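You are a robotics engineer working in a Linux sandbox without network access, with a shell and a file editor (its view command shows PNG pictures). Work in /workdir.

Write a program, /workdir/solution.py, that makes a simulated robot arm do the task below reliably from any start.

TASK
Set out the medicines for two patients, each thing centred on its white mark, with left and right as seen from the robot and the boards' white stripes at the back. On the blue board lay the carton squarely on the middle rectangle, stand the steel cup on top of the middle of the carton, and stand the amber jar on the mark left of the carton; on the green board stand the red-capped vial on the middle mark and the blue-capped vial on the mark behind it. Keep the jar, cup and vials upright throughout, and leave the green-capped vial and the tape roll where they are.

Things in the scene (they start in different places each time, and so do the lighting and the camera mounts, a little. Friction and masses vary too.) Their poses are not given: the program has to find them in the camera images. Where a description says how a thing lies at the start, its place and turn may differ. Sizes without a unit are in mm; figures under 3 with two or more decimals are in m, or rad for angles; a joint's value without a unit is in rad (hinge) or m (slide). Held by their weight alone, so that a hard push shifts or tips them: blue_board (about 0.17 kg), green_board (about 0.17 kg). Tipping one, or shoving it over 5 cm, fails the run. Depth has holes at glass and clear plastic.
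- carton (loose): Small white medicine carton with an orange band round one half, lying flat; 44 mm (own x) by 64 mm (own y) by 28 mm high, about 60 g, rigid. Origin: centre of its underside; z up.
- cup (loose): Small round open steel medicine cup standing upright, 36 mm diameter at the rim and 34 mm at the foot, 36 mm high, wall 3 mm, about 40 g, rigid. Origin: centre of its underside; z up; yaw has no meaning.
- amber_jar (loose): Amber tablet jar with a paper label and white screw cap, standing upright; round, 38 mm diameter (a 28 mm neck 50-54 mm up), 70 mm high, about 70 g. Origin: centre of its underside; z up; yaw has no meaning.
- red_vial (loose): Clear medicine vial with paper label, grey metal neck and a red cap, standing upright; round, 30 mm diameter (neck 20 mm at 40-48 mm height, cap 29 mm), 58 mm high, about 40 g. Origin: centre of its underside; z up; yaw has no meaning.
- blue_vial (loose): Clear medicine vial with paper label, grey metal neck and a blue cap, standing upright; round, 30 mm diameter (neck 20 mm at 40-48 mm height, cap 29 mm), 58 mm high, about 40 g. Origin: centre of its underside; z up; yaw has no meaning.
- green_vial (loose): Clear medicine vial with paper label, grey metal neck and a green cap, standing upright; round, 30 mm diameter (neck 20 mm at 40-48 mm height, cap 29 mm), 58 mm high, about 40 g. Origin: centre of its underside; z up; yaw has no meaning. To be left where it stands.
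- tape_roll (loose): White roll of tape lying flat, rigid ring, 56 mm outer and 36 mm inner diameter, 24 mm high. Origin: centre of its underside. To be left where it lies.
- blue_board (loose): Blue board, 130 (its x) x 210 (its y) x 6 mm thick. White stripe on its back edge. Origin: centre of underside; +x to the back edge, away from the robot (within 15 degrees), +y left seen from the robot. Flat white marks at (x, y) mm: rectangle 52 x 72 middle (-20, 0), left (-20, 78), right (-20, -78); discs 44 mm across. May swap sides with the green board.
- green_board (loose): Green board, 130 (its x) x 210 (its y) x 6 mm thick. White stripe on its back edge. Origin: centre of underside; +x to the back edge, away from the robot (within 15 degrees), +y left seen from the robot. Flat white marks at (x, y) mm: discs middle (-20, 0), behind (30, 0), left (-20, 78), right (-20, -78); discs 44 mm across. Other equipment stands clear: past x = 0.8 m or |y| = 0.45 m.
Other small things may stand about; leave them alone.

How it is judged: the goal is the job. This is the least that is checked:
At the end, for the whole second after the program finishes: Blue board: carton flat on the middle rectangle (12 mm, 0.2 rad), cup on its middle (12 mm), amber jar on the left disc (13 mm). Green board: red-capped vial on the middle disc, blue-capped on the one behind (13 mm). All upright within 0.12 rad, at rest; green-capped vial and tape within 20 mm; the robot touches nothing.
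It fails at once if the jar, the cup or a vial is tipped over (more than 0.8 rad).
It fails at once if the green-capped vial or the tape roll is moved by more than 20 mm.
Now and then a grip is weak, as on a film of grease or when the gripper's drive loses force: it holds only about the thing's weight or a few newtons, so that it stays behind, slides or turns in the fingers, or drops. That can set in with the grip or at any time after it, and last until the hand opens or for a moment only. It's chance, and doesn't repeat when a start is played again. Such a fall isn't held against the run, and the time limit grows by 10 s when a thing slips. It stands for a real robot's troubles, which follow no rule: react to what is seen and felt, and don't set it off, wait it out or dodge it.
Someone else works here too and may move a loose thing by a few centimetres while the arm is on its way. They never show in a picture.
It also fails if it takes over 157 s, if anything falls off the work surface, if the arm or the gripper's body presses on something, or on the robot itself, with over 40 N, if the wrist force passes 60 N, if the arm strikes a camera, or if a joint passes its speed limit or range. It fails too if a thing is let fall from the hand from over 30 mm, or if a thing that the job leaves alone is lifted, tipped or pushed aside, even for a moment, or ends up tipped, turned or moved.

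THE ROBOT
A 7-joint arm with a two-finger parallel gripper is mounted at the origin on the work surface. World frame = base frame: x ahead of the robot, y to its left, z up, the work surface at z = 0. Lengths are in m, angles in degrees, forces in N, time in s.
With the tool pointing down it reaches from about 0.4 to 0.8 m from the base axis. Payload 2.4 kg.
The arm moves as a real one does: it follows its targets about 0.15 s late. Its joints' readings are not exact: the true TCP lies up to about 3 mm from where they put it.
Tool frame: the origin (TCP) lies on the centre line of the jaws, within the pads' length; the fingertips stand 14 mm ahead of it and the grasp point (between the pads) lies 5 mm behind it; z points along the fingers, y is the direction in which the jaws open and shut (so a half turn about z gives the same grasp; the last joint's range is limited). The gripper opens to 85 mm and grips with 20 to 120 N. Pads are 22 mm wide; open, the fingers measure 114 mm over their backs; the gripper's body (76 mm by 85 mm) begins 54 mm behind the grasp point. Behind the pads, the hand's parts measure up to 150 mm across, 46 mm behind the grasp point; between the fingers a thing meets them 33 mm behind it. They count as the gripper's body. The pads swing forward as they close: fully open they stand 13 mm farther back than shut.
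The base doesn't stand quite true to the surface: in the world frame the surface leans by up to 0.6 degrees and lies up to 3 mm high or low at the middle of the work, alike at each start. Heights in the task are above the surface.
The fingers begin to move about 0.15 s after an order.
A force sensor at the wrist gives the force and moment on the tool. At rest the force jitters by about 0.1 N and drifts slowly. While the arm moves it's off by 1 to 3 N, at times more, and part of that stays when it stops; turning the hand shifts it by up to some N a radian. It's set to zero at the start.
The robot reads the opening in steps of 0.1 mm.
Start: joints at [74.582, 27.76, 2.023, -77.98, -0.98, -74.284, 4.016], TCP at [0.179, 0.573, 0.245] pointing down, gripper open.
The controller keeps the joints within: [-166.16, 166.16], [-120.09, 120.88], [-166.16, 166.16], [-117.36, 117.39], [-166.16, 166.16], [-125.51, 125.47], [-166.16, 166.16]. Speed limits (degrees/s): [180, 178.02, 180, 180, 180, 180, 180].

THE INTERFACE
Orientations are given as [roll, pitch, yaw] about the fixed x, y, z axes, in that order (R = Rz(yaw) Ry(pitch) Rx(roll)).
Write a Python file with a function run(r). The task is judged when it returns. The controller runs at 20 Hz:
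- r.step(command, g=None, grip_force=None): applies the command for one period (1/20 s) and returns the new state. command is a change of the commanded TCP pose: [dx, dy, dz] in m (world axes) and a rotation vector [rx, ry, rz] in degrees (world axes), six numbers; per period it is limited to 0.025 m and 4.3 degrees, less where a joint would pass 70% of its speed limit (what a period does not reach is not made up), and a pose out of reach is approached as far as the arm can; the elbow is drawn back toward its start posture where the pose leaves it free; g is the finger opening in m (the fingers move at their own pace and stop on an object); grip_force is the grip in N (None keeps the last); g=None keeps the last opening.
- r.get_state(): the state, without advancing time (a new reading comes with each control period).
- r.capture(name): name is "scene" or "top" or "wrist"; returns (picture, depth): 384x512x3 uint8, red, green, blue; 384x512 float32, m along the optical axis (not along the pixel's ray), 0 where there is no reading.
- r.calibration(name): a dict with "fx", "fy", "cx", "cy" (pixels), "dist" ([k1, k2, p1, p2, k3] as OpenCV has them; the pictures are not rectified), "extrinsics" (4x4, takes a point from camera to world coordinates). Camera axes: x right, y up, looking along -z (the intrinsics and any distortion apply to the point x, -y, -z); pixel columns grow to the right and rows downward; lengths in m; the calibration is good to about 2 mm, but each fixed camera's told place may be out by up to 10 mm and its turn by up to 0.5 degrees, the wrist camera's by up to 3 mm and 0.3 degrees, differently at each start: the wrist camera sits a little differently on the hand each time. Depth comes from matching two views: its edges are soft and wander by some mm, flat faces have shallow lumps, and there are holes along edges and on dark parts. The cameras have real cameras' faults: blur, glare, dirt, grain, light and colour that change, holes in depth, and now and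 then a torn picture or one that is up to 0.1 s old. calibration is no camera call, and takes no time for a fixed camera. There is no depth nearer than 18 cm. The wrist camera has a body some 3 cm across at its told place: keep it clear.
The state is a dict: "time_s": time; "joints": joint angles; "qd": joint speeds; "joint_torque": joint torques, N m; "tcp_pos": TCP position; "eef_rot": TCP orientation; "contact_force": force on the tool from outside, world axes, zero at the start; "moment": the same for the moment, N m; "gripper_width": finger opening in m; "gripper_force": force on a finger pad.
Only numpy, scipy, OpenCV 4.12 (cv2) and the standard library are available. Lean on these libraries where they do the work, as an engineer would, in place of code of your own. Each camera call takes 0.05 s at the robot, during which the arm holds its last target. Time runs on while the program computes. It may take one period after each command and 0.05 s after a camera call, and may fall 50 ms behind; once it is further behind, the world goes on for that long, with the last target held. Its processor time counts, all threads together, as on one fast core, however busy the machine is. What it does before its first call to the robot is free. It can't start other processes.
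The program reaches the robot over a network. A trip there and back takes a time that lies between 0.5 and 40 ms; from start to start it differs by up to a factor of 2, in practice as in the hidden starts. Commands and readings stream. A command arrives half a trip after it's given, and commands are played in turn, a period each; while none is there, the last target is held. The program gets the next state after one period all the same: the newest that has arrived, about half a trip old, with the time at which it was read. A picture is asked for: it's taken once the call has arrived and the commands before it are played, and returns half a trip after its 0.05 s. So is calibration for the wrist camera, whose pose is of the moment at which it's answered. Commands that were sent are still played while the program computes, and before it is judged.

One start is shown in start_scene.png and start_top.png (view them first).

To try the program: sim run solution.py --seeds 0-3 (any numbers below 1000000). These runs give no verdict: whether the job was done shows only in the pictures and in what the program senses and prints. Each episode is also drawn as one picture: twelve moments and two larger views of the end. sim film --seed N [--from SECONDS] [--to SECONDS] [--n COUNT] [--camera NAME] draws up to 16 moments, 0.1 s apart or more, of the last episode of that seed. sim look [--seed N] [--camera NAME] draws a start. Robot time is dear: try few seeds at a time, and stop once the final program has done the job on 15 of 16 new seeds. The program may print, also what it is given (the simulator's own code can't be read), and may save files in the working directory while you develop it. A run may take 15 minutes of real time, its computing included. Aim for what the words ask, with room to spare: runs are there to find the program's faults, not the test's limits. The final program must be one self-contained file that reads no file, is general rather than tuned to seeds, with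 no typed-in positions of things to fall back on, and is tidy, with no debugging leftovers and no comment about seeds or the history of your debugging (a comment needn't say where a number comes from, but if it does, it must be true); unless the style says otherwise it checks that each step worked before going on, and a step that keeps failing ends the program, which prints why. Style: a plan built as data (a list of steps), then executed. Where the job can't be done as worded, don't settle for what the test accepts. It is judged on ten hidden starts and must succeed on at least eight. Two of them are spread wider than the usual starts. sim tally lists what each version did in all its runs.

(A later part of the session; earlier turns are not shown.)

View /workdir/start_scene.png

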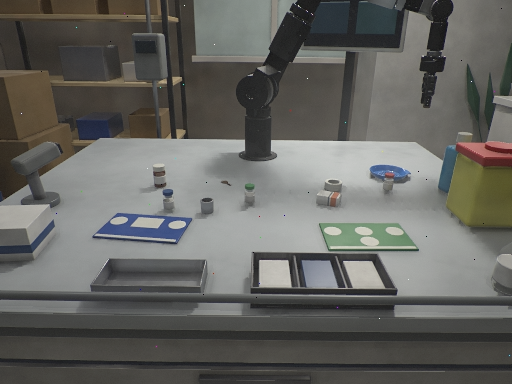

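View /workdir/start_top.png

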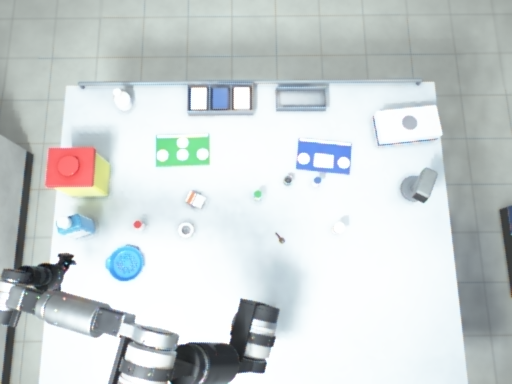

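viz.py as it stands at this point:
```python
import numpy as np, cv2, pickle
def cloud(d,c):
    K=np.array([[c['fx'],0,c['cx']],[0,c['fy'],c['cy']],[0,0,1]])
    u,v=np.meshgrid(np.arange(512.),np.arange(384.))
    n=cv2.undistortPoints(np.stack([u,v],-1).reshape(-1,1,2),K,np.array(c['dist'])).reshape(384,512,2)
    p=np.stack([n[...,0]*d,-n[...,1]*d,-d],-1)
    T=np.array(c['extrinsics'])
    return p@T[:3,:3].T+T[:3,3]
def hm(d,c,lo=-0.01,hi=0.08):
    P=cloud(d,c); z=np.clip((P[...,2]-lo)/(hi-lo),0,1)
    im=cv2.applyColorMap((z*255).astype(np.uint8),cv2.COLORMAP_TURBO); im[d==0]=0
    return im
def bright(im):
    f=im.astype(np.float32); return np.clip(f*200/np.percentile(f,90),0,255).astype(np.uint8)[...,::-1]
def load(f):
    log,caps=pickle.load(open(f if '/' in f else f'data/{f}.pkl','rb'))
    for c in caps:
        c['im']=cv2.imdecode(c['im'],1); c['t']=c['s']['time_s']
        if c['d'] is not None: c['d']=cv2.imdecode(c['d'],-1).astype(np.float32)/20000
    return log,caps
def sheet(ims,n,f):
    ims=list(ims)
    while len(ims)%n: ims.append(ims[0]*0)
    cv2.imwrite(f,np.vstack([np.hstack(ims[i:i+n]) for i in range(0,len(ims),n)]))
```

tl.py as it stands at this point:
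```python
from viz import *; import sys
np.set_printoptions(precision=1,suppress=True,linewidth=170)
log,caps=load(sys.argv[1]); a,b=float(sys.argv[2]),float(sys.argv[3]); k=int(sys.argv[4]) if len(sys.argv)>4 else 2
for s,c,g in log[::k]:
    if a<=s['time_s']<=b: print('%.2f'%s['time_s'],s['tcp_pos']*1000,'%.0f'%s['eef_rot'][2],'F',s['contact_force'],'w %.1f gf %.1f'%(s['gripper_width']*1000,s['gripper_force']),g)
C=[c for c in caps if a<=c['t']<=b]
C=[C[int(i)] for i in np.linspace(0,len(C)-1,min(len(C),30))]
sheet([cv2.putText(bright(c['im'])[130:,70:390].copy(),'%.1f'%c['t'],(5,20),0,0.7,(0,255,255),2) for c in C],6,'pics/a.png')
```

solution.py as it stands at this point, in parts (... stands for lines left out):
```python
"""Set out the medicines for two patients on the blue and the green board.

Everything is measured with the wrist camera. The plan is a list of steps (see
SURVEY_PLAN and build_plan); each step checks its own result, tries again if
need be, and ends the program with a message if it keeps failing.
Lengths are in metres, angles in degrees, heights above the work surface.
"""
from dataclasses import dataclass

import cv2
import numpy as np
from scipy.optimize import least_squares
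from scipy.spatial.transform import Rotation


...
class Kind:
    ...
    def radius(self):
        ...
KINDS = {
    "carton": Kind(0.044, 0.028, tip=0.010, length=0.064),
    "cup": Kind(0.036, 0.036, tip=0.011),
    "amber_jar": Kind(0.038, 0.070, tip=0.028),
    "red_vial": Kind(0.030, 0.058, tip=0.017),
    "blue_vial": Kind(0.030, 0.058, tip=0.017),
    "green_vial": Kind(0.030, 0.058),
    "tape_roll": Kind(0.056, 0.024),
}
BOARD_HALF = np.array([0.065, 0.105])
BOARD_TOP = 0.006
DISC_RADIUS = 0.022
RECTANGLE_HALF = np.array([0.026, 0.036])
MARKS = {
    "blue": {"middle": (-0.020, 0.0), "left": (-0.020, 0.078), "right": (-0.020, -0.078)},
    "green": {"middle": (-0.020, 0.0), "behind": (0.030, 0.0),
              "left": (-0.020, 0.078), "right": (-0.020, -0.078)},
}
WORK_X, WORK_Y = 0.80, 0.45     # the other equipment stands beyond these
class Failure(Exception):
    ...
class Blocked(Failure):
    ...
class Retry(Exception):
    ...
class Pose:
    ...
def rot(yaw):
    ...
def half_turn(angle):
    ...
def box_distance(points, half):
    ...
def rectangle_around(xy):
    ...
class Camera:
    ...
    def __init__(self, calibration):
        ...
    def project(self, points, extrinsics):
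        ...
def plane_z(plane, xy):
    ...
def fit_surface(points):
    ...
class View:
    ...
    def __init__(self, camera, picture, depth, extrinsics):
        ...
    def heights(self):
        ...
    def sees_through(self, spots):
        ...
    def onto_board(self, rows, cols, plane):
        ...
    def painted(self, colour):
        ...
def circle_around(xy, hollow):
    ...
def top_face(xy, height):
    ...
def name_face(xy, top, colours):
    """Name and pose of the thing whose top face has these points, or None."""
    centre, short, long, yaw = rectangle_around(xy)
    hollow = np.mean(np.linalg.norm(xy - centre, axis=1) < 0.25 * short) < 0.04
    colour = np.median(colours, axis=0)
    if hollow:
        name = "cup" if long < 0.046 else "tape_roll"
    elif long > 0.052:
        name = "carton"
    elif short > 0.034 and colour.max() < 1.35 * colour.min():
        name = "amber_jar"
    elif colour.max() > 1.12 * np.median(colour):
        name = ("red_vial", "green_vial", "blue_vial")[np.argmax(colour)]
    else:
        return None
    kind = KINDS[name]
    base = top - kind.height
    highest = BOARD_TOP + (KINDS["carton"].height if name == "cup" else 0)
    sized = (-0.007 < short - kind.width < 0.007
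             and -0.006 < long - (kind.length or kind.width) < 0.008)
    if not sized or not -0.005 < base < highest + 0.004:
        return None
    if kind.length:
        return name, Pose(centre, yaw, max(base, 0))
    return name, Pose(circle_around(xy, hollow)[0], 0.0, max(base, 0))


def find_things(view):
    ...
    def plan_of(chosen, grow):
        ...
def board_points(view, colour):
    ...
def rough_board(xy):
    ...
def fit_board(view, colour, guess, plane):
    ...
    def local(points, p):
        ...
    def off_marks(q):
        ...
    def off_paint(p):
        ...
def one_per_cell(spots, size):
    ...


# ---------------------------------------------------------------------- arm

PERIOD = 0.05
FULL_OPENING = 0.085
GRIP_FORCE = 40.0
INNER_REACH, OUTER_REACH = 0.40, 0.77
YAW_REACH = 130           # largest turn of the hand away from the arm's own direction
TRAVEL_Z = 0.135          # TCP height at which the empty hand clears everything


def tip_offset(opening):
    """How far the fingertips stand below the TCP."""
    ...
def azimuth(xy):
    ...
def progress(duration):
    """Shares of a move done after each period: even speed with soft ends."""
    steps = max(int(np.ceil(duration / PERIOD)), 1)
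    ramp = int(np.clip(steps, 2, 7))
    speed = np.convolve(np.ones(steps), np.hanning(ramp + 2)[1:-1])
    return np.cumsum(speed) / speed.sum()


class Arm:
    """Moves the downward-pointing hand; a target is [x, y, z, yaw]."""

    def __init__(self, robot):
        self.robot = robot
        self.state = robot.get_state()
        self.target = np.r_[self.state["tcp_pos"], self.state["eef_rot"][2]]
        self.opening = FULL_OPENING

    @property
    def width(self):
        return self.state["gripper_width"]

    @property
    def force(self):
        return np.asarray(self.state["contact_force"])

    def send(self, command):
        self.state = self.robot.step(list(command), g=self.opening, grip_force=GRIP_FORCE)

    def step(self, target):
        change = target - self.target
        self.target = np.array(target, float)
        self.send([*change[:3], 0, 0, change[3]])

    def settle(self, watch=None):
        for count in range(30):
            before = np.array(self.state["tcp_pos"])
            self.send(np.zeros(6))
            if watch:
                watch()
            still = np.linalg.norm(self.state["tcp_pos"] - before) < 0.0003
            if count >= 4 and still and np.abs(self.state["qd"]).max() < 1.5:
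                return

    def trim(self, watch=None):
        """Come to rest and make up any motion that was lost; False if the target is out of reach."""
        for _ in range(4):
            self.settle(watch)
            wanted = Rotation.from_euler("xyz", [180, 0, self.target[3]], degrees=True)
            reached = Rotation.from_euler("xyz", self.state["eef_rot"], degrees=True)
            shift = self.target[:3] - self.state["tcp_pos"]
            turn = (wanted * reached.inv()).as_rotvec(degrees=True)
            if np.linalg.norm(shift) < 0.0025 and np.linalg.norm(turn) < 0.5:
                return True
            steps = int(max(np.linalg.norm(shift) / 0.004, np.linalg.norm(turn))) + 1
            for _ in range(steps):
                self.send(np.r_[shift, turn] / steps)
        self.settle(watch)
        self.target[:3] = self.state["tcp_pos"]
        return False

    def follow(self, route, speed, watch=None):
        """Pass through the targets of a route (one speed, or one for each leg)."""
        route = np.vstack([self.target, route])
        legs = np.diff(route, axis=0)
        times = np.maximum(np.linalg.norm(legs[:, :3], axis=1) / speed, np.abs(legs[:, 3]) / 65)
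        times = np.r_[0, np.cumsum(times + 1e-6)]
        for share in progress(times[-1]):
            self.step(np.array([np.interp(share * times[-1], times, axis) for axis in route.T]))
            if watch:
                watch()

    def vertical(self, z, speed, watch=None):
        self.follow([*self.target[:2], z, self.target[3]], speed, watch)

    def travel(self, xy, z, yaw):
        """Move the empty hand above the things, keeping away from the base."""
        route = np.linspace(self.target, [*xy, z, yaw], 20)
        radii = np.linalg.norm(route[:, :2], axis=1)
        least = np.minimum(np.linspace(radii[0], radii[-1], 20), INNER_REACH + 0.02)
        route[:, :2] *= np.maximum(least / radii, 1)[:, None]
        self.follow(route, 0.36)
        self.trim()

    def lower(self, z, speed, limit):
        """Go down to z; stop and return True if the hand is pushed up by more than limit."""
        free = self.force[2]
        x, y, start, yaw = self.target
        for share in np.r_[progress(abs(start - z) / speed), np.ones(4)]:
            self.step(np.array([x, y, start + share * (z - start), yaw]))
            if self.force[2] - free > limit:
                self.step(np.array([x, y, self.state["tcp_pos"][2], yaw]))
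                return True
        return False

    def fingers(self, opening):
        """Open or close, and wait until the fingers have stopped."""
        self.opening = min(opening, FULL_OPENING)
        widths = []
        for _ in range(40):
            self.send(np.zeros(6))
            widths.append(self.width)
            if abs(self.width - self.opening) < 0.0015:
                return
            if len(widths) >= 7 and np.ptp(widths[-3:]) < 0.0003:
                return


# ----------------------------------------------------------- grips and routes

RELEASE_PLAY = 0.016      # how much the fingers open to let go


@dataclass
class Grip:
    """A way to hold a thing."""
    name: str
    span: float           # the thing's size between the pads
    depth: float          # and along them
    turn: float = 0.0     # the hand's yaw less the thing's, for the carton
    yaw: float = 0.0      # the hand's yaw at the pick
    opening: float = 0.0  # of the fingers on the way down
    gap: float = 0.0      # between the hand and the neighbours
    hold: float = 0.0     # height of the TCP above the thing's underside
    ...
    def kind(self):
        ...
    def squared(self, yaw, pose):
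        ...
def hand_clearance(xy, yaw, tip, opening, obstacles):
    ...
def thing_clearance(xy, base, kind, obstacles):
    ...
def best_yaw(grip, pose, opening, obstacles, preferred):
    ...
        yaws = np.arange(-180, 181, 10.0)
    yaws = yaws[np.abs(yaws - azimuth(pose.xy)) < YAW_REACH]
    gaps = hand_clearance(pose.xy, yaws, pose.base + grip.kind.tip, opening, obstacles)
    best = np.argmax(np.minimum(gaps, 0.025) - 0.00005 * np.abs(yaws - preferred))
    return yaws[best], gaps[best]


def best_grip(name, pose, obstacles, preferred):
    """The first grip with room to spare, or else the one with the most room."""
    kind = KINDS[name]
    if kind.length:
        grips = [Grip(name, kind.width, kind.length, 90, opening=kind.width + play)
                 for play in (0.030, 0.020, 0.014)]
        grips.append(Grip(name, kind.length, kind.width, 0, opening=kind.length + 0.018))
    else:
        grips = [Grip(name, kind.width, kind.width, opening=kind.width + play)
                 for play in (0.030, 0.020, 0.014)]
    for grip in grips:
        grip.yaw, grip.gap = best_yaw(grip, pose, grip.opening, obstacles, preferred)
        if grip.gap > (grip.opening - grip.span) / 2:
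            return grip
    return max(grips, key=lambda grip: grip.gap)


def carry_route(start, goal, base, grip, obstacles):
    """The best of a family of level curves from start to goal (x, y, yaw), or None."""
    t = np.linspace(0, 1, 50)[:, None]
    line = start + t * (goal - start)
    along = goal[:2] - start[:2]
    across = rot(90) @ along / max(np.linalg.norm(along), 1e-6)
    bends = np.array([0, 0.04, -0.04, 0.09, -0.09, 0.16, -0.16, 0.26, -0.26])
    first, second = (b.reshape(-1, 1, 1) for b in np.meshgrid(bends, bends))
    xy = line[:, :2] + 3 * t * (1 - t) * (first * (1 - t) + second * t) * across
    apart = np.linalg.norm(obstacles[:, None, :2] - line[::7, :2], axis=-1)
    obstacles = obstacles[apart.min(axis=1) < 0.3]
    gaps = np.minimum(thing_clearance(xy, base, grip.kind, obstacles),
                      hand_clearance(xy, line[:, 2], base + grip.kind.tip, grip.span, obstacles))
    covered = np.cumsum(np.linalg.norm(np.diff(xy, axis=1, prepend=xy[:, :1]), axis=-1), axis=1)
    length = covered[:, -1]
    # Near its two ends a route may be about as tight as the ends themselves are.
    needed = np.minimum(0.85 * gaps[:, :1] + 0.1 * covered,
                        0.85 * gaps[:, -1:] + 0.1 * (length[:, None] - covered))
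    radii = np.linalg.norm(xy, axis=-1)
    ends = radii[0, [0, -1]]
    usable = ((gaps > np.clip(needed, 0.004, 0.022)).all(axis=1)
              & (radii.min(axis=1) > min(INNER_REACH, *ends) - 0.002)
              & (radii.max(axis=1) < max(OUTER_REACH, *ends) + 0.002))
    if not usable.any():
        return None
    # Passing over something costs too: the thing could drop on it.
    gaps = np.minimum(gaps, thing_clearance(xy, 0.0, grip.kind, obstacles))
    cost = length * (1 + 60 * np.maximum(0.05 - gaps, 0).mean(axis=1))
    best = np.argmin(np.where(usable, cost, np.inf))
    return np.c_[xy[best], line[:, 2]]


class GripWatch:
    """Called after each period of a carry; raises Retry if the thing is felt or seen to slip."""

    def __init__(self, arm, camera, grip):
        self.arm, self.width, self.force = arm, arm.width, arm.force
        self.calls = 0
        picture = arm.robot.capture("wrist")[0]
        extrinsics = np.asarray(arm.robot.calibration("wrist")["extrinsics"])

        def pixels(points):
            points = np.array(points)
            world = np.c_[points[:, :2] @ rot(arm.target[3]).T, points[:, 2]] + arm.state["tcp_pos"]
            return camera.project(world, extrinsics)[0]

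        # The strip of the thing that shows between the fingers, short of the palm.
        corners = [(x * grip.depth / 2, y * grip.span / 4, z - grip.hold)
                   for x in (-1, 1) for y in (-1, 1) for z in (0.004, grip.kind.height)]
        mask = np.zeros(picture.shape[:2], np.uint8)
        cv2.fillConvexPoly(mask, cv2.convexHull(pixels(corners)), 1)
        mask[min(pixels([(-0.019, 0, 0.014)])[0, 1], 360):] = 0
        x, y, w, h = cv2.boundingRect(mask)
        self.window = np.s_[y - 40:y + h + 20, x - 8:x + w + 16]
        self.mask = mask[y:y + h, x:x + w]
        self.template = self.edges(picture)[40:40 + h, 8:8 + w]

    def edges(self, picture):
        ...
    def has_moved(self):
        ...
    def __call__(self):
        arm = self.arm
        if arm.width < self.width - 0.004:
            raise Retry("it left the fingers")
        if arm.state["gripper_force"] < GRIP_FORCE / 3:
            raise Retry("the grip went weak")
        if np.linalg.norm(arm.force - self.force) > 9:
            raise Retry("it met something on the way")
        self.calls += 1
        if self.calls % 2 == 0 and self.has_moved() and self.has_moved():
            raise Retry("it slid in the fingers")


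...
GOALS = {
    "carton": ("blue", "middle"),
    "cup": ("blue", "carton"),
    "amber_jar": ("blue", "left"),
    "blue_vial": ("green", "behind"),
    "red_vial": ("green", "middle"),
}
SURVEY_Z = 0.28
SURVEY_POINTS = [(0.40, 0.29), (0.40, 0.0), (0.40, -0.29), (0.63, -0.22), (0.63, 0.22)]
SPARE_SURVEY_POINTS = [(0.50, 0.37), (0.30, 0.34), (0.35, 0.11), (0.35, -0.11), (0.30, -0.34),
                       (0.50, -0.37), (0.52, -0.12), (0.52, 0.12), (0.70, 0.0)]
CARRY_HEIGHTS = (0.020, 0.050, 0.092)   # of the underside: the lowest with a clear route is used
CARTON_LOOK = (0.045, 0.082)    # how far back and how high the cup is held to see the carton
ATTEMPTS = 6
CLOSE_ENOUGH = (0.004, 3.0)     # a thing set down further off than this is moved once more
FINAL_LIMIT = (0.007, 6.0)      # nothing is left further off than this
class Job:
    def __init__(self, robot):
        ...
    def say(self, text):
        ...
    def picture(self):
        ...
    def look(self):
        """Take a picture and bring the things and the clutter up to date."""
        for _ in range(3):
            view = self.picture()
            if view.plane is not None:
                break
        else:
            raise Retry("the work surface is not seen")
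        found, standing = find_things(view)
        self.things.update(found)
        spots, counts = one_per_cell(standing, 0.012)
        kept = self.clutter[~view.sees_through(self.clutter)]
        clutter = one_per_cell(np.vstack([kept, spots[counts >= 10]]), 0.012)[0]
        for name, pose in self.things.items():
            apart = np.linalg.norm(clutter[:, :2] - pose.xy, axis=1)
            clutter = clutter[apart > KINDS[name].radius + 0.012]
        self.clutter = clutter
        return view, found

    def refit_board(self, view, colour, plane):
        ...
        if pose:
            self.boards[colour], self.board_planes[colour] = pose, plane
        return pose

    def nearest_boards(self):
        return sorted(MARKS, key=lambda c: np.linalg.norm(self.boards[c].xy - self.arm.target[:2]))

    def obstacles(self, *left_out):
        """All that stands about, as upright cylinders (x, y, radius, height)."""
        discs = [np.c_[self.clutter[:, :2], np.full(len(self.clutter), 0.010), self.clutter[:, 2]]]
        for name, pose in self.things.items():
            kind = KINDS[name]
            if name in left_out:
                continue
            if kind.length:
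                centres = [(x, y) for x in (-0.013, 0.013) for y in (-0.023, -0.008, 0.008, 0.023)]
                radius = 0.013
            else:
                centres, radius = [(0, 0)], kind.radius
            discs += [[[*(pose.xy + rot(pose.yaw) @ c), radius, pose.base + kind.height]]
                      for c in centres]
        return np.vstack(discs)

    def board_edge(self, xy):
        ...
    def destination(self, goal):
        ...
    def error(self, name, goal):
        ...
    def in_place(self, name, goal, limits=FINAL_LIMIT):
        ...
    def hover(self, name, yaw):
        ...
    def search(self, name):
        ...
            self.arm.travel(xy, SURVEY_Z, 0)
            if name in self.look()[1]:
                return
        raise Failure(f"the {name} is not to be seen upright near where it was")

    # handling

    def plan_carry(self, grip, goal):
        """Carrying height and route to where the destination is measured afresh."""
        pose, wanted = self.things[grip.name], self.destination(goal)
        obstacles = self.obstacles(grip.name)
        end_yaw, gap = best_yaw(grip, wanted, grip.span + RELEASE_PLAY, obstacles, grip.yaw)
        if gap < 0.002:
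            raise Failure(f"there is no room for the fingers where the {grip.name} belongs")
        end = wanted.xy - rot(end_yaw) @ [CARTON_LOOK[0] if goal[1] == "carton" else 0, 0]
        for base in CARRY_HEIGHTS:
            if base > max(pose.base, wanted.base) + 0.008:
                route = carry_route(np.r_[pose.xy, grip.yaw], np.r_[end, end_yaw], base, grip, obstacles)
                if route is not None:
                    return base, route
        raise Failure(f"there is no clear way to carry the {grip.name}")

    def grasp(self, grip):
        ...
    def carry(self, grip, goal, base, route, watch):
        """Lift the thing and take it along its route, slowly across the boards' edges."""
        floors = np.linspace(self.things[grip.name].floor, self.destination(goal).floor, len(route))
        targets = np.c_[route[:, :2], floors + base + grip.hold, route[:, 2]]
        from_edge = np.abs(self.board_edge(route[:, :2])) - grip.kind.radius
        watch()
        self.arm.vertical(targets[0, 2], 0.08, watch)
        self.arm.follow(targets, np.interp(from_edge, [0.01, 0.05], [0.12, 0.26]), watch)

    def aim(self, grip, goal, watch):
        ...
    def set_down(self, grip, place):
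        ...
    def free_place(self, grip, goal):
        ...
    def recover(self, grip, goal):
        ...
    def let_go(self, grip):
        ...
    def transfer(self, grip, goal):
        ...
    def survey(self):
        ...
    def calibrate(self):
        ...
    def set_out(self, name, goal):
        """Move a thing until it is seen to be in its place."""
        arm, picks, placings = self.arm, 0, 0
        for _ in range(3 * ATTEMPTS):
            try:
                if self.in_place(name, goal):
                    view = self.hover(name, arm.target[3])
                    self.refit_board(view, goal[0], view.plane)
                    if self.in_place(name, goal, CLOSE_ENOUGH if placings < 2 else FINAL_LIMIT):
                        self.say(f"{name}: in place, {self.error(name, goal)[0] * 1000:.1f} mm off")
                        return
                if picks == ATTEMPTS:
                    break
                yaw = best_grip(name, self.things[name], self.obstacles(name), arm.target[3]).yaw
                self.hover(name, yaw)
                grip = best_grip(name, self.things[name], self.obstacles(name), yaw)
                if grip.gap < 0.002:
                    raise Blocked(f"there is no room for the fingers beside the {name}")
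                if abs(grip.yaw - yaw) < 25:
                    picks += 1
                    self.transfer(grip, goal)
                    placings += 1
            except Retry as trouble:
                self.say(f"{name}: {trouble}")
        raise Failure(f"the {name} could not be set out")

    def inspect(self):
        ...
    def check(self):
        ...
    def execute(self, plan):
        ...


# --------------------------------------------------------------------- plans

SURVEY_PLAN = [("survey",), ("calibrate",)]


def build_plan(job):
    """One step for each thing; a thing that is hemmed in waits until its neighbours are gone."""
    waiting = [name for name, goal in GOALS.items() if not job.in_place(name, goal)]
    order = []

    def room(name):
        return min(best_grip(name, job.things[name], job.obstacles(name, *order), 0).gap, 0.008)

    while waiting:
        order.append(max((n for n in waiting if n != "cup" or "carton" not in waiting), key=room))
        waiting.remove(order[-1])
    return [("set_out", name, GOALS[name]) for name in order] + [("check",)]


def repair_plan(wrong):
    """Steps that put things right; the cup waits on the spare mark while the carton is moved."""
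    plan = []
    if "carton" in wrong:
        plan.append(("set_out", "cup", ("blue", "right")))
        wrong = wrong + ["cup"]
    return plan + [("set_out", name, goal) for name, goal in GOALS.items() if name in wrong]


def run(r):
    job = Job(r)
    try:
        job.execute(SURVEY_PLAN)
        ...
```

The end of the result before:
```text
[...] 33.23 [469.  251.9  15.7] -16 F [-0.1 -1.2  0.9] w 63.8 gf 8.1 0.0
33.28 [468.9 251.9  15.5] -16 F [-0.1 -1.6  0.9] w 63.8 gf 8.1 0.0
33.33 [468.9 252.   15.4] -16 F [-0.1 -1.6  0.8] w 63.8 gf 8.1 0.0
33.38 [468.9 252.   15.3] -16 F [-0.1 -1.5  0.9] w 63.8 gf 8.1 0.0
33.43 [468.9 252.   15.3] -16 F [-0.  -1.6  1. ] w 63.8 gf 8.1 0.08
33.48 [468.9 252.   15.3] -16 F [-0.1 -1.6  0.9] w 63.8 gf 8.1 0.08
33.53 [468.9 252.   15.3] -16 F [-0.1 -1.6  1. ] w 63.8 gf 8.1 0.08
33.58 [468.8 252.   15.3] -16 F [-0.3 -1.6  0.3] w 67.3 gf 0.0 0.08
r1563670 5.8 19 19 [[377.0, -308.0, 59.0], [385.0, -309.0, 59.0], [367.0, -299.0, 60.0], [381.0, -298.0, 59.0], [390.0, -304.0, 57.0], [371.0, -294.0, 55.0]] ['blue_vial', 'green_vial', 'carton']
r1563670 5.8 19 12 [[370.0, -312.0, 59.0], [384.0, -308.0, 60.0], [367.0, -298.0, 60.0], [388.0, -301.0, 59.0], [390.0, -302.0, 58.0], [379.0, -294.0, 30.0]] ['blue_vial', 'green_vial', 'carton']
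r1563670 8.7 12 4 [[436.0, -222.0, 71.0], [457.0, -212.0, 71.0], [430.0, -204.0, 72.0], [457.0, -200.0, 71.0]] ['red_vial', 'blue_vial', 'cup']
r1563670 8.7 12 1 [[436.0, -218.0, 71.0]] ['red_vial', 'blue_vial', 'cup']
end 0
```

```bash
cd /workdir; cat > t4.py <<'E'
from viz import *; import sys
from solution import *
np.set_printoptions(precision=0,suppress=True,linewidth=170)
for f in ['r1517801','r1515584','r1517291','r1519202']:
    log,caps=load(f); F=np.array([l[0]['contact_force'] for l in log]); Z=np.array([l[0]['tcp_pos'] for l in log]); T=np.array([l[0]['time_s'] for l in log])
    mov=np.array([l[2]==0 and np.hypot(*l[1][:2])>0.003 for l in log])
    d=np.linalg.norm(F[10:]-F[:-10],axis=1)*mov[10:]; i=np.argsort(-d)[:400:40]; print(f,[('%.1f@%.0f'%(d[k],T[k+10])) for k in i])
log,caps=load('r1563670'); C=[c for c in caps if c['c'] is not None]
class R:
    def get_state(s): return log[0][0]
    def capture(s,n): return s.c['im'],s.c['d']
    def calibration(s,n): return s.c['c']
r=R(); r.c=C[0]; j=Job(r); ims=[]
for c in C:
    if c['t']>47.3: break
    if log[c['i']-1][2]==0: continue
    r.c=c; v,F=j.look(); print('%.1f'%c['t'],c['s']['tcp_pos']*1000,list(F))
    if c['t']<22: ims.append(np.hstack([bright(c['im']),hm(c['d'],c['c'])]))
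for n,p in j.things.items(): print(n,p.xy*1000)
sheet(ims[:12:2],2,'pics/a.png')
pickle.dump((j.things,j.clutter),open('data/w.pkl','wb'))
E
python3 t4.py
```

View /workdir/pics/a.png

```text
r1517801 ['6.1@80', '1.1@51', '0.9@30', '0.7@51', '0.0@105', '0.0@1', '0.0@11', '0.0@12', '0.0@17', '0.0@18']
r1515584 ['4.6@49', '1.2@25', '0.9@50', '0.6@64', '0.0@88', '0.0@1', '0.0@10', '0.0@15', '0.0@16', '0.0@18']
r1517291 ['2.7@44', '1.2@27', '0.9@91', '0.7@28', '0.4@26', '0.0@102', '0.0@1', '0.0@16', '0.0@17', '0.0@18']
r1519202 ['14.9@90', '1.3@54', '0.9@26', '0.5@36', '0.0@110', '0.0@1', '0.0@11', '0.0@16', '0.0@17', '0.0@18']
3.0 [400. 290. 281.] ['green_vial', 'carton', 'tape_roll']
3.0 [400. 290. 281.] ['green_vial', 'carton', 'tape_roll']
5.8 [400.   0. 281.] ['blue_vial', 'green_vial', 'carton']
5.8 [400.   0. 281.] ['blue_vial', 'green_vial', 'carton']
8.7 [ 400. -290.  281.] ['red_vial', 'blue_vial', 'cup']
8.7 [ 400. -290.  281.] ['red_vial', 'blue_vial', 'cup']
11.3 [ 630. -220.  281.] []
11.3 [ 630. -220.  281.] []
13.3 [630. 220. 281.] []
13.3 [630. 220. 281.] []
14.7 [500. 371. 281.] ['green_vial', 'carton']
14.7 [500. 371. 281.] ['green_vial', 'carton']
17.4 [300. 340. 281.] ['carton', 'tape_roll']
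17.4 [300. 340. 281.] ['tape_roll']
18.9 [350. 112. 281.] ['green_vial', 'blue_vial', 'carton', 'tape_roll']
18.9 [350. 112. 281.] ['green_vial', 'blue_vial', 'carton', 'tape_roll']
21.6 [ 350. -110.  281.] ['amber_jar', 'green_vial', 'blue_vial', 'red_vial', 'cup']
21.6 [ 350. -110.  281.] ['blue_vial', 'green_vial', 'red_vial', 'cup']
24.6 [549.  94. 136.] []
28.1 [550.  94. 136.] []
30.8 [467. 258. 113.] ['carton', 'tape_roll']
32.5 [478. 273. 114.] ['carton', 'tape_roll']
43.9 [550.  95. 112.] ['carton']
43.9 [550.  95. 112.] ['carton']
green_vial [384.  50.]
carton [550.  94.]
tape_roll [341. 326.]
blue_vial [424. -97.]
red_vial [ 378. -307.]
cup [ 353. -372.]
amber_jar [ 444. -211.]
```

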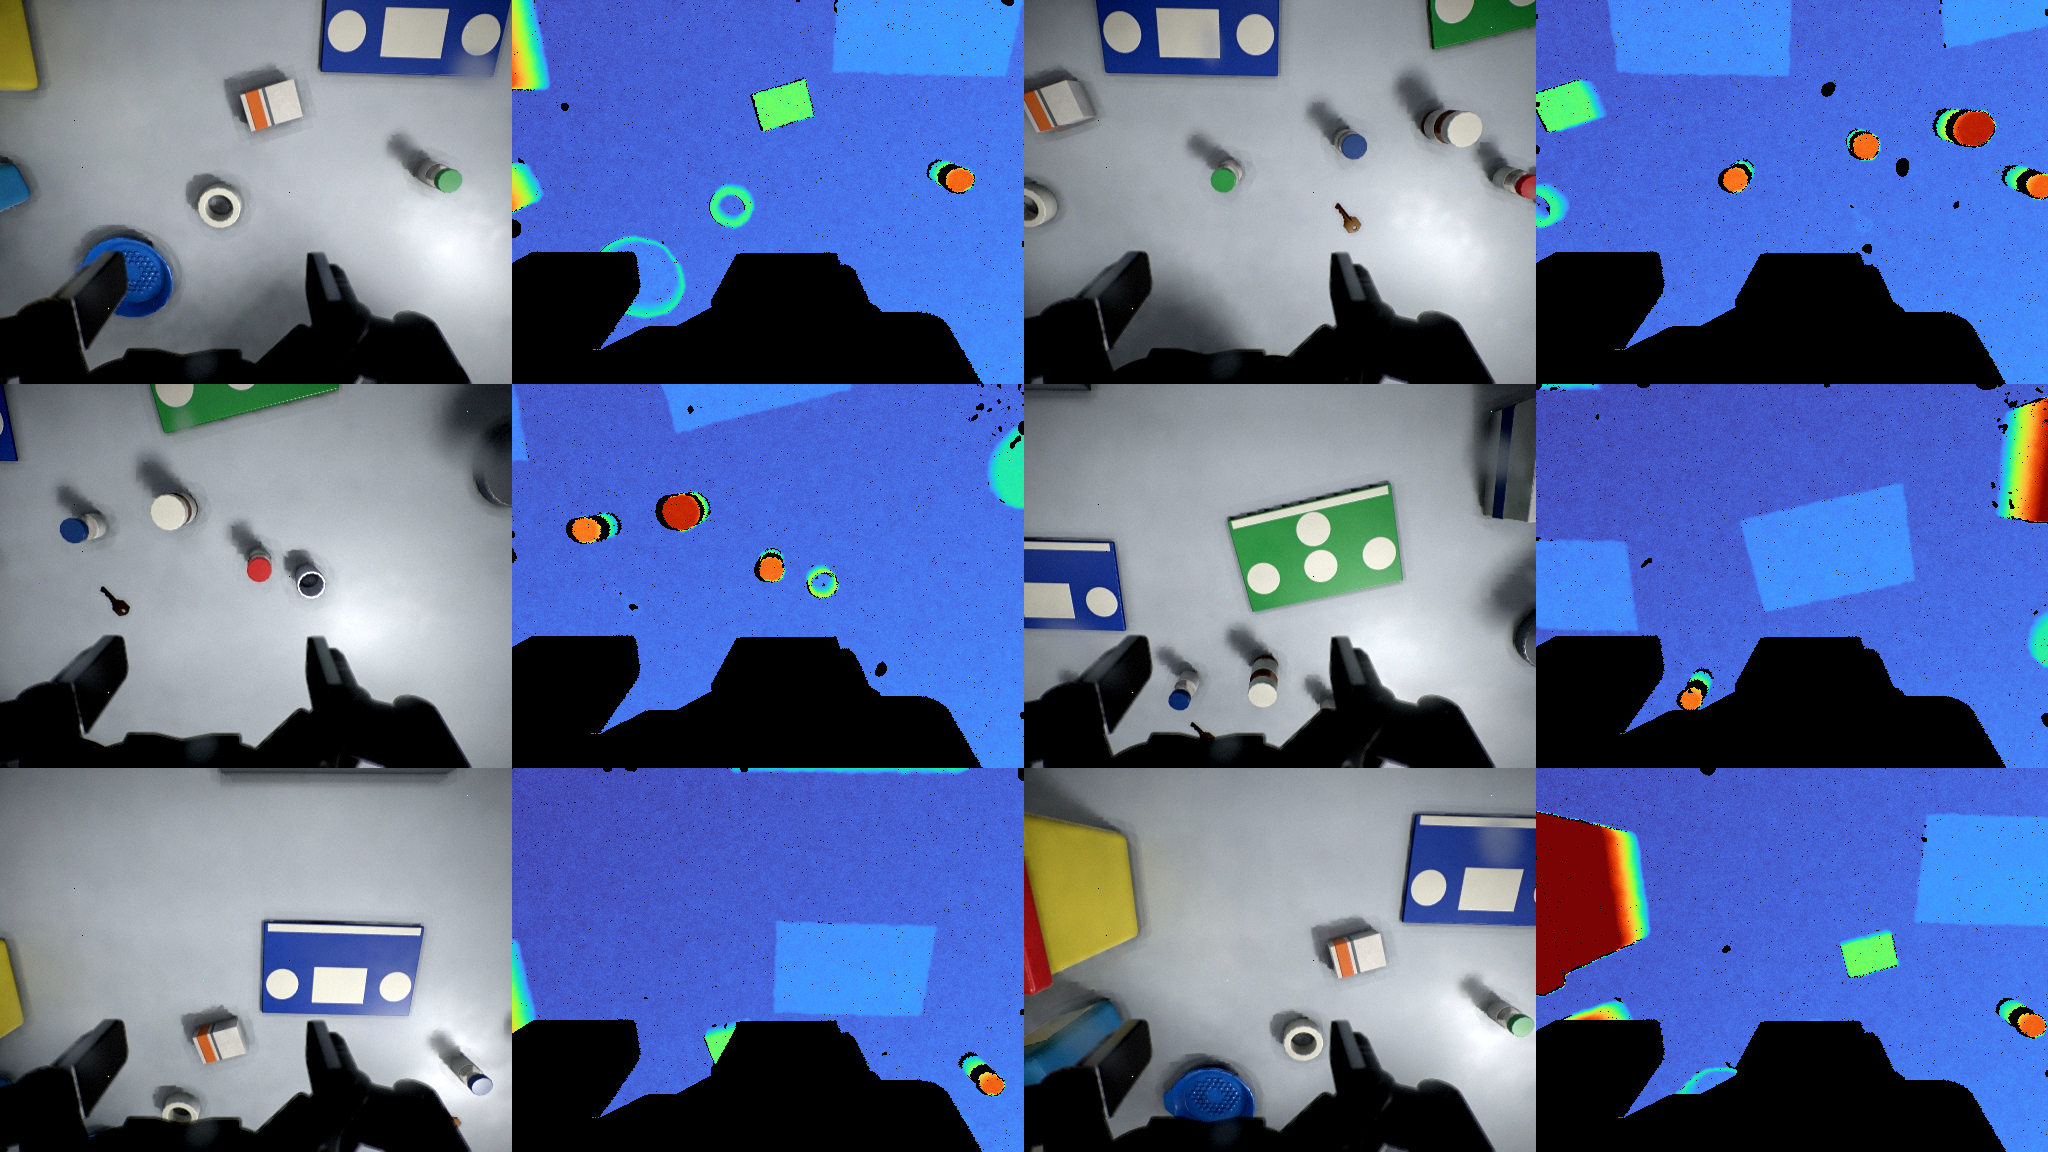

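```bash
cd /workdir; python3 tl.py r1563670 3 6 2 | cut -c1-50; cat > t5.py <<'E'
from viz import *; import sys,glob
import solution as S
np.set_printoptions(precision=1,suppress=True,linewidth=170)
rows=[]; nf=S.name_face
def hook(xy,top,col):
    r=nf(xy,top,col); c,sh,lo,y=S.rectangle_around(xy); m=np.median(col,axis=0)
    rows.append((r[0] if r else None,top*1e3,sh*1e3,lo*1e3,m.max()/m.min(),m.max()/np.median(m),len(xy),cur[0],cur[1],c)); return r
S.name_face=hook
for f in sys.argv[1:] or glob.glob('data/r*.pkl'):
    log,caps=load(f); cam=S.Camera(caps[0]['c'])
    for c in caps:
        if c['c'] is None or log[c['i']-1][2]==0: continue
        cur=(f,c['t']); v=S.View(cam,c['im'],c['d'],c['c']['extrinsics'])
        if v.plane is not None: S.find_things(v)
for n in S.KINDS:
    a=np.array([r[1:6] for r in rows if r[0]==n]); print(n,len(a),'\n',np.percentile(a,[0,5,50,95,100],axis=0).T)
for r in rows:
    if r[0] is None and r[1]>54 and r[2]>26 and r[1]<80 and abs(r[9][1])<0.45: print(np.array(r[1:7]),r[7],'%.1f'%r[8])
E
python3 t5.py
```

```text
3.26 [400.2 290.3 281. ] -0 F [-0.9  3.4  0. ] w 8
3.36 [400.2 288.9 280.8] 0 F [-0.7  4.1 -0.3] w 85
3.46 [399.8 280.7 280.4] 0 F [-1.5  5.3 -0.1] w 85
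3.56 [399.5 258.7 280.3] 0 F [-1.2  4.9 -0.4] w 85
3.66 [400.  227.  280.8] 0 F [-0.3  3.2  0.5] w 85
3.76 [400.2 192.9 281.2] 0 F [-0.7  2.9  0.5] w 85
3.86 [400.5 158.5 281.4] 0 F [ 0.3  2.4 -0.8] w 85
3.96 [403.8 124.5 281.6] 0 F [-0.8  3.8 -0.4] w 85
4.06 [410.4  90.4 281.9] 0 F [-0.8  4.1  0. ] w 85
4.16 [412.   56.7 281.3] 0 F [-0.5  2.8 -0.4] w 85
4.26 [406.9  27.3 280.8] -0 F [-0.7  2.1 -0.8] w 8
4.36 [402.1   8.7 281.1] -0 F [-1.5  2.2 -0.4] w 8
4.46 [400.4   1.9 281.3] -0 F [-0.9  2.6  0.2] w 8
4.56 [400.2   0.4 281.2] -0 F [-1.   3.4  0. ] w 8
4.66 [400.2   0.8 280.9] 0 F [-1.   3.4 -0. ] w 85
4.76 [400.2   0.9 280.8] 0 F [-1.   3.4 -0.1] w 85
4.86 [400.2   0.7 280.9] 0 F [-1.   3.4  0.1] w 85
4.96 [400.2   0.6 280.9] 0 F [-1.   3.6  0.1] w 85
5.06 [400.2   0.5 280.9] 0 F [-1.   3.4  0.1] w 85
5.16 [400.2   0.4 280.9] 0 F [-0.9  3.4  0.1] w 85
5.26 [400.2   0.4 280.9] 0 F [-0.9  3.5  0.2] w 85
5.36 [400.2   0.3 281. ] 0 F [-1.   3.3  0.1] w 85
5.46 [400.2   0.3 281. ] -0 F [-0.9  3.4  0.2] w 8
5.56 [400.2   0.3 281. ] -0 F [-0.9  3.4  0.1] w 8
5.66 [400.2   0.3 281. ] -0 F [-1.   3.4  0.1] w 8
5.76 [400.2   0.3 281. ] -0 F [-1.   3.3  0.1] w 8
carton 77 
 [[27.6 27.8 28.1 34.1 34.2]
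 [37.5 42.9 43.8 45.8 46.6]
 [61.3 61.6 63.7 64.9 69.4]
 [ 1.   1.   1.1  1.2  1.2]
 [ 1.   1.   1.1  1.1  1.2]]
cup 98 
 [[32.8 33.1 35.4 69.5 69.8]
 [30.2 32.4 33.7 34.7 35.6]
 [32.1 33.7 34.7 36.8 38.9]
 [ 1.   1.   1.1  1.2  1.6]
 [ 1.   1.   1.   1.1  1.3]]
amber_jar 28 
 [[69.6 69.7 70.2 76.2 76.3]
 [34.1 34.1 35.  35.7 35.9]
 [34.6 34.8 35.9 36.6 36.8]
 [ 1.1  1.1  1.1  1.1  1.1]
 [ 1.   1.   1.   1.   1.1]]
red_vial 45 
 [[57.6 57.6 58.1 64.2 64.3]
 [23.5 24.5 26.  27.2 27.5]
 [25.5 25.8 27.2 28.  28.8]
 [ 2.6  2.8  4.7 11.3 17.1]
 [ 2.5  2.7  4.5 11.  16.8]]
blue_vial 68 
 [[57.5 57.6 58.  64.2 64.2]
 [23.4 23.8 26.  27.  27.3]
 [25.2 25.9 27.  28.2 28.8]
 [ 1.3  1.9  2.6  7.9 11.2]
 [ 1.2  1.5  1.7  2.5  3.7]]
green_vial 35 
 [[57.5 57.6 57.9 58.2 58.2]
 [23.5 23.8 25.4 26.7 27.6]
 [24.7 25.5 26.9 28.5 29.1]
 [ 1.3  1.3  2.5  4.5  6.9]
 [ 1.2  1.3  2.   2.8  5.9]]
tape_roll 42 
 [[23.1 23.3 23.6 23.8 23.9]
 [50.2 50.6 52.3 53.8 54.6]
 [51.5 52.4 53.9 55.4 56. ]
 [ 1.   1.   1.1  1.1  1.1]
 [ 1.   1.   1.   1.   1.1]]
[ 70.1  32.4  35.6   1.1   1.1 981. ] data/r1563682.pkl 3.0
[  70.1   32.5   35.4    1.1    1.1 1019. ] data/r1563682.pkl 3.0
[ 70.2  32.9  35.6   1.1   1.  978. ] data/r1563682.pkl 5.8
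[ 70.2  33.   35.5   1.1   1.  975. ] data/r1563682.pkl 5.8
[ 69.7  33.7  37.4   1.1   1.  837. ] data/r1519202.pkl 3.0
[ 69.6  33.   35.5   1.1   1.  822. ] data/r1519202.pkl 5.7
[  69.6   28.1   38.3    1.1    1.  1342. ] data/r1519202.pkl 14.6
[ 75.6  33.2  34.9   1.1   1.  815. ] data/r1519202.pkl 111.4
[ 69.9  33.4  33.6   1.1   1.  886. ] data/r1517291.pkl 5.7
[ 69.7  33.9  35.9   1.1   1.1 550. ] data/r1517291.pkl 13.0
[ 69.8  33.9  35.3   1.1   1.  651. ] data/r1559923.pkl 3.0
[ 69.6  33.4  36.2   1.1   1.  912. ] data/r1517801.pkl 5.7
[ 70.1  33.7  36.    1.1   1.  897. ] data/r1563670.pkl 5.8
[ 70.1  33.6  36.4   1.1   1.  894. ] data/r1563670.pkl 5.8
[ 70.1  33.8  36.    1.1   1.  884. ] data/r1563670.pkl 8.7
[ 70.   33.5  35.9   1.1   1.  891. ] data/r1563670.pkl 8.7
[ 69.9  33.8  35.6   1.1   1.  974. ] data/r1563670.pkl 21.6
[ 70.2  33.5  35.2   1.1   1.  800. ] data/r1515584.pkl 5.7
[ 69.7  33.7  37.4   1.1   1.  837. ] data/r1562843.pkl 3.0
[ 69.8  33.5  34.9   1.1   1.  816. ] data/r1562843.pkl 5.8
[  69.7   27.5   38.4    1.1    1.  1338. ] data/r1562843.pkl 15.0
```

```bash
cd /workdir; python3 - <<'E'
s=open('part1.py').read()
s=s.replace("elif short > 0.034 and","elif short > 0.030 and")
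s=s.replace('''    sized = (-0.007 < short - kind.width < 0.007
             and -0.006 < long - (kind.length or kind.width) < 0.008)
''','''    # The top of a round thing comes out a little narrower than its body.
    expected = (kind.width, kind.length) if kind.length else (kind.width - 0.003,) * 2
    sized = abs(short - expected[0]) < 0.006 and abs(long - expected[1]) < 0.007
''')
open('part1.py','w').write(s)
s=open('part2.py').read()
s=s.replace('''            still = np.linalg.norm(self.state["tcp_pos"] - before) < 0.0003
            if count >= 4 and still and np.abs(self.state["qd"]).max() < 1.5:
''','''            if count >= 5 and np.linalg.norm(self.state["tcp_pos"] - before) < 0.0003:
''')
a=s.index("def carry_route("); b=s.index("class GripWatch")
s=s[:a]+'''def route_family(start, goal):
    """Curves (x, y, yaw) from start to goal: bent to either side, turning evenly or only midway."""
    t = np.linspace(0, 1, 40)[:, None]
    along = goal[:2] - start[:2]
    across = rot(90) @ along / max(np.linalg.norm(along), 1e-6)
    bends = np.array([0, 0.05, -0.05, 0.11, -0.11, 0.19, -0.19, 0.30, -0.30])
    first, second = (b.reshape(-1, 1, 1) for b in np.meshgrid(bends, bends))
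    aside = 3 * t * (1 - t) * (first * (1 - t) + second * t) * across
    routes = []
    for ahead, turned in [(t, t), (t * t * (3 - 2 * t), np.clip(2 * t - 0.5, 0, 1))]:
        yaws = np.broadcast_to(start[2] + turned * (goal[2] - start[2]), (len(aside), len(t), 1))
        routes.append(np.concatenate([start[:2] + ahead * along + aside, yaws], axis=-1))
    return np.vstack(routes)


def carry_route(start, goal, base, grip, obstacles):
    """The best level route from start to goal with the thing's underside at base, or None."""
    routes = route_family(start, goal)
    xy = routes[..., :2]
    apart = np.linalg.norm(obstacles[:, None, :2] - xy[:, ::4].reshape(-1, 2), axis=-1)
    obstacles = obstacles[apart.min(axis=1) < 0.13]
    gaps = np.minimum(thing_clearance(xy, base, grip.kind, obstacles),
                      hand_clearance(xy, routes[..., 2], base + grip.kind.tip, grip.span, obstacles))
    legs = np.diff(routes, axis=1, prepend=routes[:, :1])
    covered = np.cumsum(np.linalg.norm(legs[..., :2], axis=-1), axis=1)
    # Near its two ends a route may be about as tight as the ends themselves are.
    needed = np.minimum(np.minimum(0.85 * gaps[:, :1], 0.012) + 0.1 * covered,
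                        np.minimum(0.85 * gaps[:, -1:], 0.012) + 0.1 * (covered[:, -1:] - covered))
    radii = np.linalg.norm(xy, axis=-1)
    ends = radii[0, [0, -1]]
    usable = ((gaps > np.clip(needed, 0.004, 0.022)).all(axis=1)
              & (radii.min(axis=1) > min(INNER_REACH, *ends) - 0.002)
              & (radii.max(axis=1) < max(OUTER_REACH, *ends) + 0.002)
              & (np.abs(xy[..., 1]).max(axis=1) < np.abs(xy[0, :, 1]).max() + 0.08))
    if not usable.any():
        return None
    # Passing over something costs too: the thing could drop on it.
    gaps = np.minimum(gaps, thing_clearance(xy, 0.0, grip.kind, obstacles))
    times = np.maximum(np.linalg.norm(legs[..., :2], axis=-1) / CARRY_SPEED,
                       np.abs(legs[..., 2]) / TURN_SPEED)
    cost = (times * (1 + 60 * np.maximum(0.05 - gaps, 0))).sum(axis=1)
    return routes[np.argmin(np.where(usable, cost, np.inf))]


'''+s[b:]
s=s.replace("np.abs(legs[:, 3]) / 65)","np.abs(legs[:, 3]) / TURN_SPEED)").replace("[0.12, 0.26]","[0.12, CARRY_SPEED]").replace("self.follow(route, 0.36)","self.follow(route, TRAVEL_SPEED)")
s=s.replace("INNER_REACH, OUTER_REACH =","TRAVEL_SPEED, CARRY_SPEED, TURN_SPEED = 0.36, 0.26, 65.0\nINNER_REACH, OUTER_REACH =")
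s=s.replace('''        self.arm, self.width, self.force = arm, arm.width, arm.force
        self.calls = 0
''','''        self.arm, self.width = arm, arm.width
        self.calls = 0
        self.lifted = False     # until then the closed pads press the thing on to the table
        self.forces = deque(maxlen=10)
''')
s=s.replace('''        if np.linalg.norm(arm.force - self.force) > 9:
            raise Retry("it met something on the way")
''','''        if self.lifted:
            self.forces.append(arm.force)
            if np.linalg.norm(self.forces[-1] - self.forces[0]) > 6:
                raise Retry("it met something on the way")
''')
s=s.replace('''0.08, watch)
        self.arm.follow(targets''','''0.08, watch)
        watch.lifted = True
        self.arm.follow(targets''')
open('part2.py','w').write(s)
s=open('part1.py').read()
s=s.replace("from dataclasses","from collections import deque\nfrom dataclasses")
open('part1.py','w').write(s)
E
cat part1.py part2.py > solution.py; cat solution.py rec.py > dev.py
cat > t6.py <<'E'
from solution import *
import time,collections
rng=np.random.default_rng(0); st=collections.Counter(); T=[]
class A: target=np.zeros(4)
for it in range(120):
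    j=Job.__new__(Job); j.things={}; j.clutter=np.zeros((0,3)); j.arm=A()
    sg=rng.choice([-1,1])
    j.boards={c:Pose(np.array([rng.uniform(.56,.70),s*rng.uniform(.125,.3)]),rng.uniform(-15,15)) for c,s in (('blue',sg),('green',-sg))}
    j.board_planes={c:np.zeros(3) for c in j.boards}
    for n,k in KINDS.items():
        while 1:
            p=np.array([rng.uniform(.32,.56),rng.uniform(-.43,.43)])
            if np.linalg.norm(p)>.41 and j.board_edge(p)>k.radius+.015 and all(np.linalg.norm(p-q.xy)>k.radius+KINDS[m].radius+.03 for m,q in j.things.items()): break
        j.things[n]=Pose(p,rng.uniform(-90,90))
    yaw=0
    try:
        for _,n,goal in build_plan(j)[:-1]:
            g=best_grip(n,j.things[n],j.obstacles(n),yaw); t=time.process_time()
            if g.gap<0.002: raise Failure('blocked '+n)
            base,route=j.plan_carry(g,goal); T.append(time.process_time()-t); yaw=route[-1,2]
            st[n,base]+=1; st['gap<8']+=g.gap<0.008; st['lengthwise']+=g.span>0.06
            j.things[n]=j.destination(goal)
    except Failure as e: st[str(e)]+=1
for k in sorted(st,key=str): print(k,st[k])
print(np.mean(T),max(T))
E
python3 t6.py; python3 t5.py | grep data
```

```text
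('amber_jar', 0.02) 103
('amber_jar', 0.05) 13
('amber_jar', 0.092) 1
('blue_vial', 0.02) 114
('blue_vial', 0.05) 2
('blue_vial', 0.092) 1
('carton', 0.02) 110
('carton', 0.05) 7
('cup', 0.05) 115
('cup', 0.092) 2
('red_vial', 0.02) 117
gap<8 0
lengthwise 4
there is no room for the fingers where the carton belongs 3
0.00840759641196582 0.02066600800000007
[  69.6   28.1   38.3    1.1    1.  1342. ] data/r1519202.pkl 14.6
[  69.7   27.5   38.4    1.1    1.  1338. ] data/r1562843.pkl 15.0
```

```bash
cd /workdir; python3 - <<'E'
s=open('part2.py').read()
a=s.index("def best_grip("); b=s.index("def route_family")
s=s[:a]+'''def best_grip(name, pose, wanted, obstacles, preferred):
    """The first grip with room to spare at the pick and at the place, or else the roomiest."""
    kind = KINDS[name]
    grips = [Grip(name, kind.width, kind.length or kind.width, 90, opening=kind.width + play)
             for play in (0.030, 0.020, 0.014)]
    if kind.length:
        grips.append(Grip(name, kind.length, kind.width, 0, opening=kind.length + 0.018))
    for grip in grips:
        grip.yaw, at_pick = best_yaw(grip, pose, grip.opening, obstacles, preferred)
        grip.end_yaw, at_place = best_yaw(grip, wanted, grip.span + RELEASE_PLAY, obstacles, grip.yaw)
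        grip.gap = min(at_pick, at_place)
        if at_pick > (grip.opening - grip.span) / 2 and at_place > 0.006:
            return grip
    return max(grips, key=lambda grip: grip.gap)


'''+s[b:]
s=s.replace('''    opening: float = 0.0  # of the fingers on the way down
    gap: float = 0.0      # between the hand and the neighbours
''','''    end_yaw: float = 0.0  # and at the place
    opening: float = 0.0  # of the fingers on the way down
    gap: float = 0.0      # least room between the hand and the neighbours at either end
''')
s=s.replace('''    def obstacles(self, *left_out):
        """All that stands about, as upright cylinders (x, y, radius, height)."""''','''    def obstacles(self, left_out, **moved):
        """All but one thing as upright cylinders (x, y, radius, height), some supposed moved."""''')
s=s.replace('''        for name, pose in self.things.items():
            kind = KINDS[name]
            if name in left_out:''','''        for name, pose in {**self.things, **moved}.items():
            kind = KINDS[name]
            if name == left_out:''')
s=s.replace('''        end_yaw, gap = best_yaw(grip, wanted, grip.span + RELEASE_PLAY, obstacles, grip.yaw)
        if gap < 0.002:
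            raise Failure(f"there is no room for the fingers where the {grip.name} belongs")
        end = wanted.xy - rot(end_yaw) @ [CARTON_LOOK[0] if goal[1] == "carton" else 0, 0]
''','''        short = rot(grip.end_yaw) @ [CARTON_LOOK[0] if goal[1] == "carton" else 0, 0]
        start, end = np.r_[pose.xy, grip.yaw], np.r_[wanted.xy - short, grip.end_yaw]
''').replace("carry_route(np.r_[pose.xy, grip.yaw], np.r_[end, end_yaw], base,","carry_route(start, end, base,")
s=s.replace('''    def plan_carry(''','''    def choose_grip(self, name, goal):
        return best_grip(name, self.things[name], self.destination(goal), self.obstacles(name),
                         self.arm.target[3])

    def plan_carry(''')
s=s.replace('''                yaw = best_grip(name, self.things[name], self.obstacles(name), arm.target[3]).yaw
                self.hover(name, yaw)
                grip = best_grip(name, self.things[name], self.obstacles(name), yaw)
                if grip.gap < 0.002:
                    raise Blocked(f"there is no room for the fingers beside the {name}")
                if abs(grip.yaw - yaw) < 25:
''','''                self.hover(name, self.choose_grip(name, goal).yaw)
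                grip = self.choose_grip(name, goal)
                if grip.gap < 0.002:
                    raise Blocked(f"there is no room for the fingers to move the {name}")
                if abs(grip.yaw - arm.target[3]) < 25:
''')
a=s.index("def build_plan("); b=s.index("def repair_plan")
s=s[:a]+'''def build_plan(job):
    """One step for each thing, in an order in which the fingers have room for all of them."""
    final = {name: job.destination(goal) for name, goal in GOALS.items()}
    waiting = [name for name, goal in GOALS.items() if not job.in_place(name, goal)]
    if "carton" in waiting:
        final["cup"] = replace(final["carton"], base=BOARD_TOP + KINDS["carton"].height)

    @cache
    def room(name, done):
        obstacles = job.obstacles(name, **{other: final[other] for other in done})
        return min(best_grip(name, job.things[name], final[name], obstacles, 0).gap, 0.010)

    def merit(order):
        if "carton" in order and "cup" in order[:order.index("carton")]:
            return [-np.inf]
        return sorted(room(name, frozenset(order[:i])) for i, name in enumerate(order))

    order = max(permutations(waiting), key=merit)
    return [("set_out", name, GOALS[name]) for name in order] + [("check",)]


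'''+s[b:]
open('part2.py','w').write(s)
s=open('part1.py').read()
s=s.replace("from dataclasses import dataclass\n","from dataclasses import dataclass, replace\nfrom functools import cache\nfrom itertools import permutations\n")
open('part1.py','w').write(s)
E
cat part1.py part2.py > solution.py; cat solution.py rec.py > dev.py
sed -i 's/best_grip(n,j.things\[n\],j.obs/best_grip(n,j.things[n],j.destination(goal),j.obs/' t6.py; time python3 t6.py; sim run dev.py --seeds 7-8
```

```text
('amber_jar', 0.02) 105
('amber_jar', 0.05) 14
('amber_jar', 0.092) 1
('blue_vial', 0.02) 117
('blue_vial', 0.05) 2
('blue_vial', 0.092) 1
('carton', 0.02) 111
('carton', 0.05) 8
('carton', 0.092) 1
('cup', 0.05) 114
('cup', 0.092) 6
('red_vial', 0.02) 120
gap<8 0
lengthwise 8
0.009554740174999998 0.022713496000000166
seed 7: ran (105.5 s, 0.72 s of it while the program computed)
  peaks (forces smoothed over 0.04 s; joint_speed as a share of its limit): {'wrist_N': 15.74, 'joint_speed': 0.38}
  printed:
      12.4 s  the camera's told place is out by [-0.6  0.3] mm
      14.5 s  carton: picking up with 41 mm of room, to be carried 20 mm high
      28.1 s  carton: picking up with 34 mm of room, to be carried 20 mm high
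      36.5 s  carton: in place, 1.8 mm off
      37.9 s  cup: picking up with 66 mm of room, to be carried 50 mm high
      53.0 s  cup: in place, 0.5 mm off
      54.7 s  amber_jar: picking up with 26 mm of room, to be carried 20 mm high
      66.7 s  amber_jar: picking up with 26 mm of room, to be carried 20 mm high
      74.8 s  amber_jar: the grip went weak
      74.8 s  amber_jar: in place, 2.3 mm off
      76.3 s  blue_vial: picking up with 29 mm of room, to be carried 20 mm high
      88.1 s  blue_vial: in place, 0.6 mm off
      89.6 s  red_vial: picking up with 17 mm of room, to be carried 20 mm high
     100.6 s  red_vial: in place, 1.4 mm off
     103.7 s  all in place: carton 1.9 mm, cup 1.7 mm, amber_jar 2.3 mm, blue_vial 1.2 mm, red_vial 1.2 mm; carton turned 0.1 degrees
    /workdir/data/r1597364.pkl
seed 8: ran (118.17 s, 0.53 s of it while the program computed)
  peaks (forces smoothed over 0.04 s; joint_speed as a share of its limit): {'wrist_N': 16.55, 'joint_speed': 0.32}; upsets: ['carton was moved 16 mm at 13.3 s']
  printed:
      12.7 s  the camera's told place is out by [-0.9 -0.1] mm
      14.8 s  carton: picking up with 71 mm of room, to be carried 20 mm high
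      20.6 s  carton: the grip went weak
      21.1 s  carton: picking up with 71 mm of room, to be carried 20 mm high
      32.7 s  carton: in place, 1.0 mm off
      35.1 s  cup: picking up with 29 mm of room, to be carried 50 mm high
      53.2 s  cup: in place, 0.9 mm off
      55.0 s  amber_jar: picking up with 27 mm of room, to be carried 20 mm high
      69.8 s  amber_jar: in place, 0.5 mm off
      71.4 s  blue_vial: picking up with 113 mm of room, to be carried 20 mm high
      82.9 s  blue_vial: in place, 1.0 mm off
      84.6 s  red_vial: picking up with 17 mm of room, to be carried 20 mm high
      94.7 s  red_vial: it slid in the fingers
      95.2 s  red_vial: picking up with 17 mm of room, to be carried 20 mm high
     102.2 s  red_vial: it is down, but the grip was too slack to feel it
     103.5 s  red_vial: the grip went weak
     103.5 s  red_vial: picking up with 17 mm of room, to be carried 20 mm high
     113.4 s  red_vial: in place, 1.1 mm off
     116.4 s  all in place: carton 1.9 mm, cup 1.8 mm, amber_jar 0.6 mm, blue_vial 0.5 mm, red_vial 0.8 mm; carton turned 0.6 degrees
    /workdir/data/r1599721.pkl
seed 7 drawn, picture: /workdir/pics/film_17_7.png
seed 8 drawn, picture: /workdir/pics/film_17_8.png
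2 run

real	0m9.041s
user	0m8.903s
sys	0m0.712s
```

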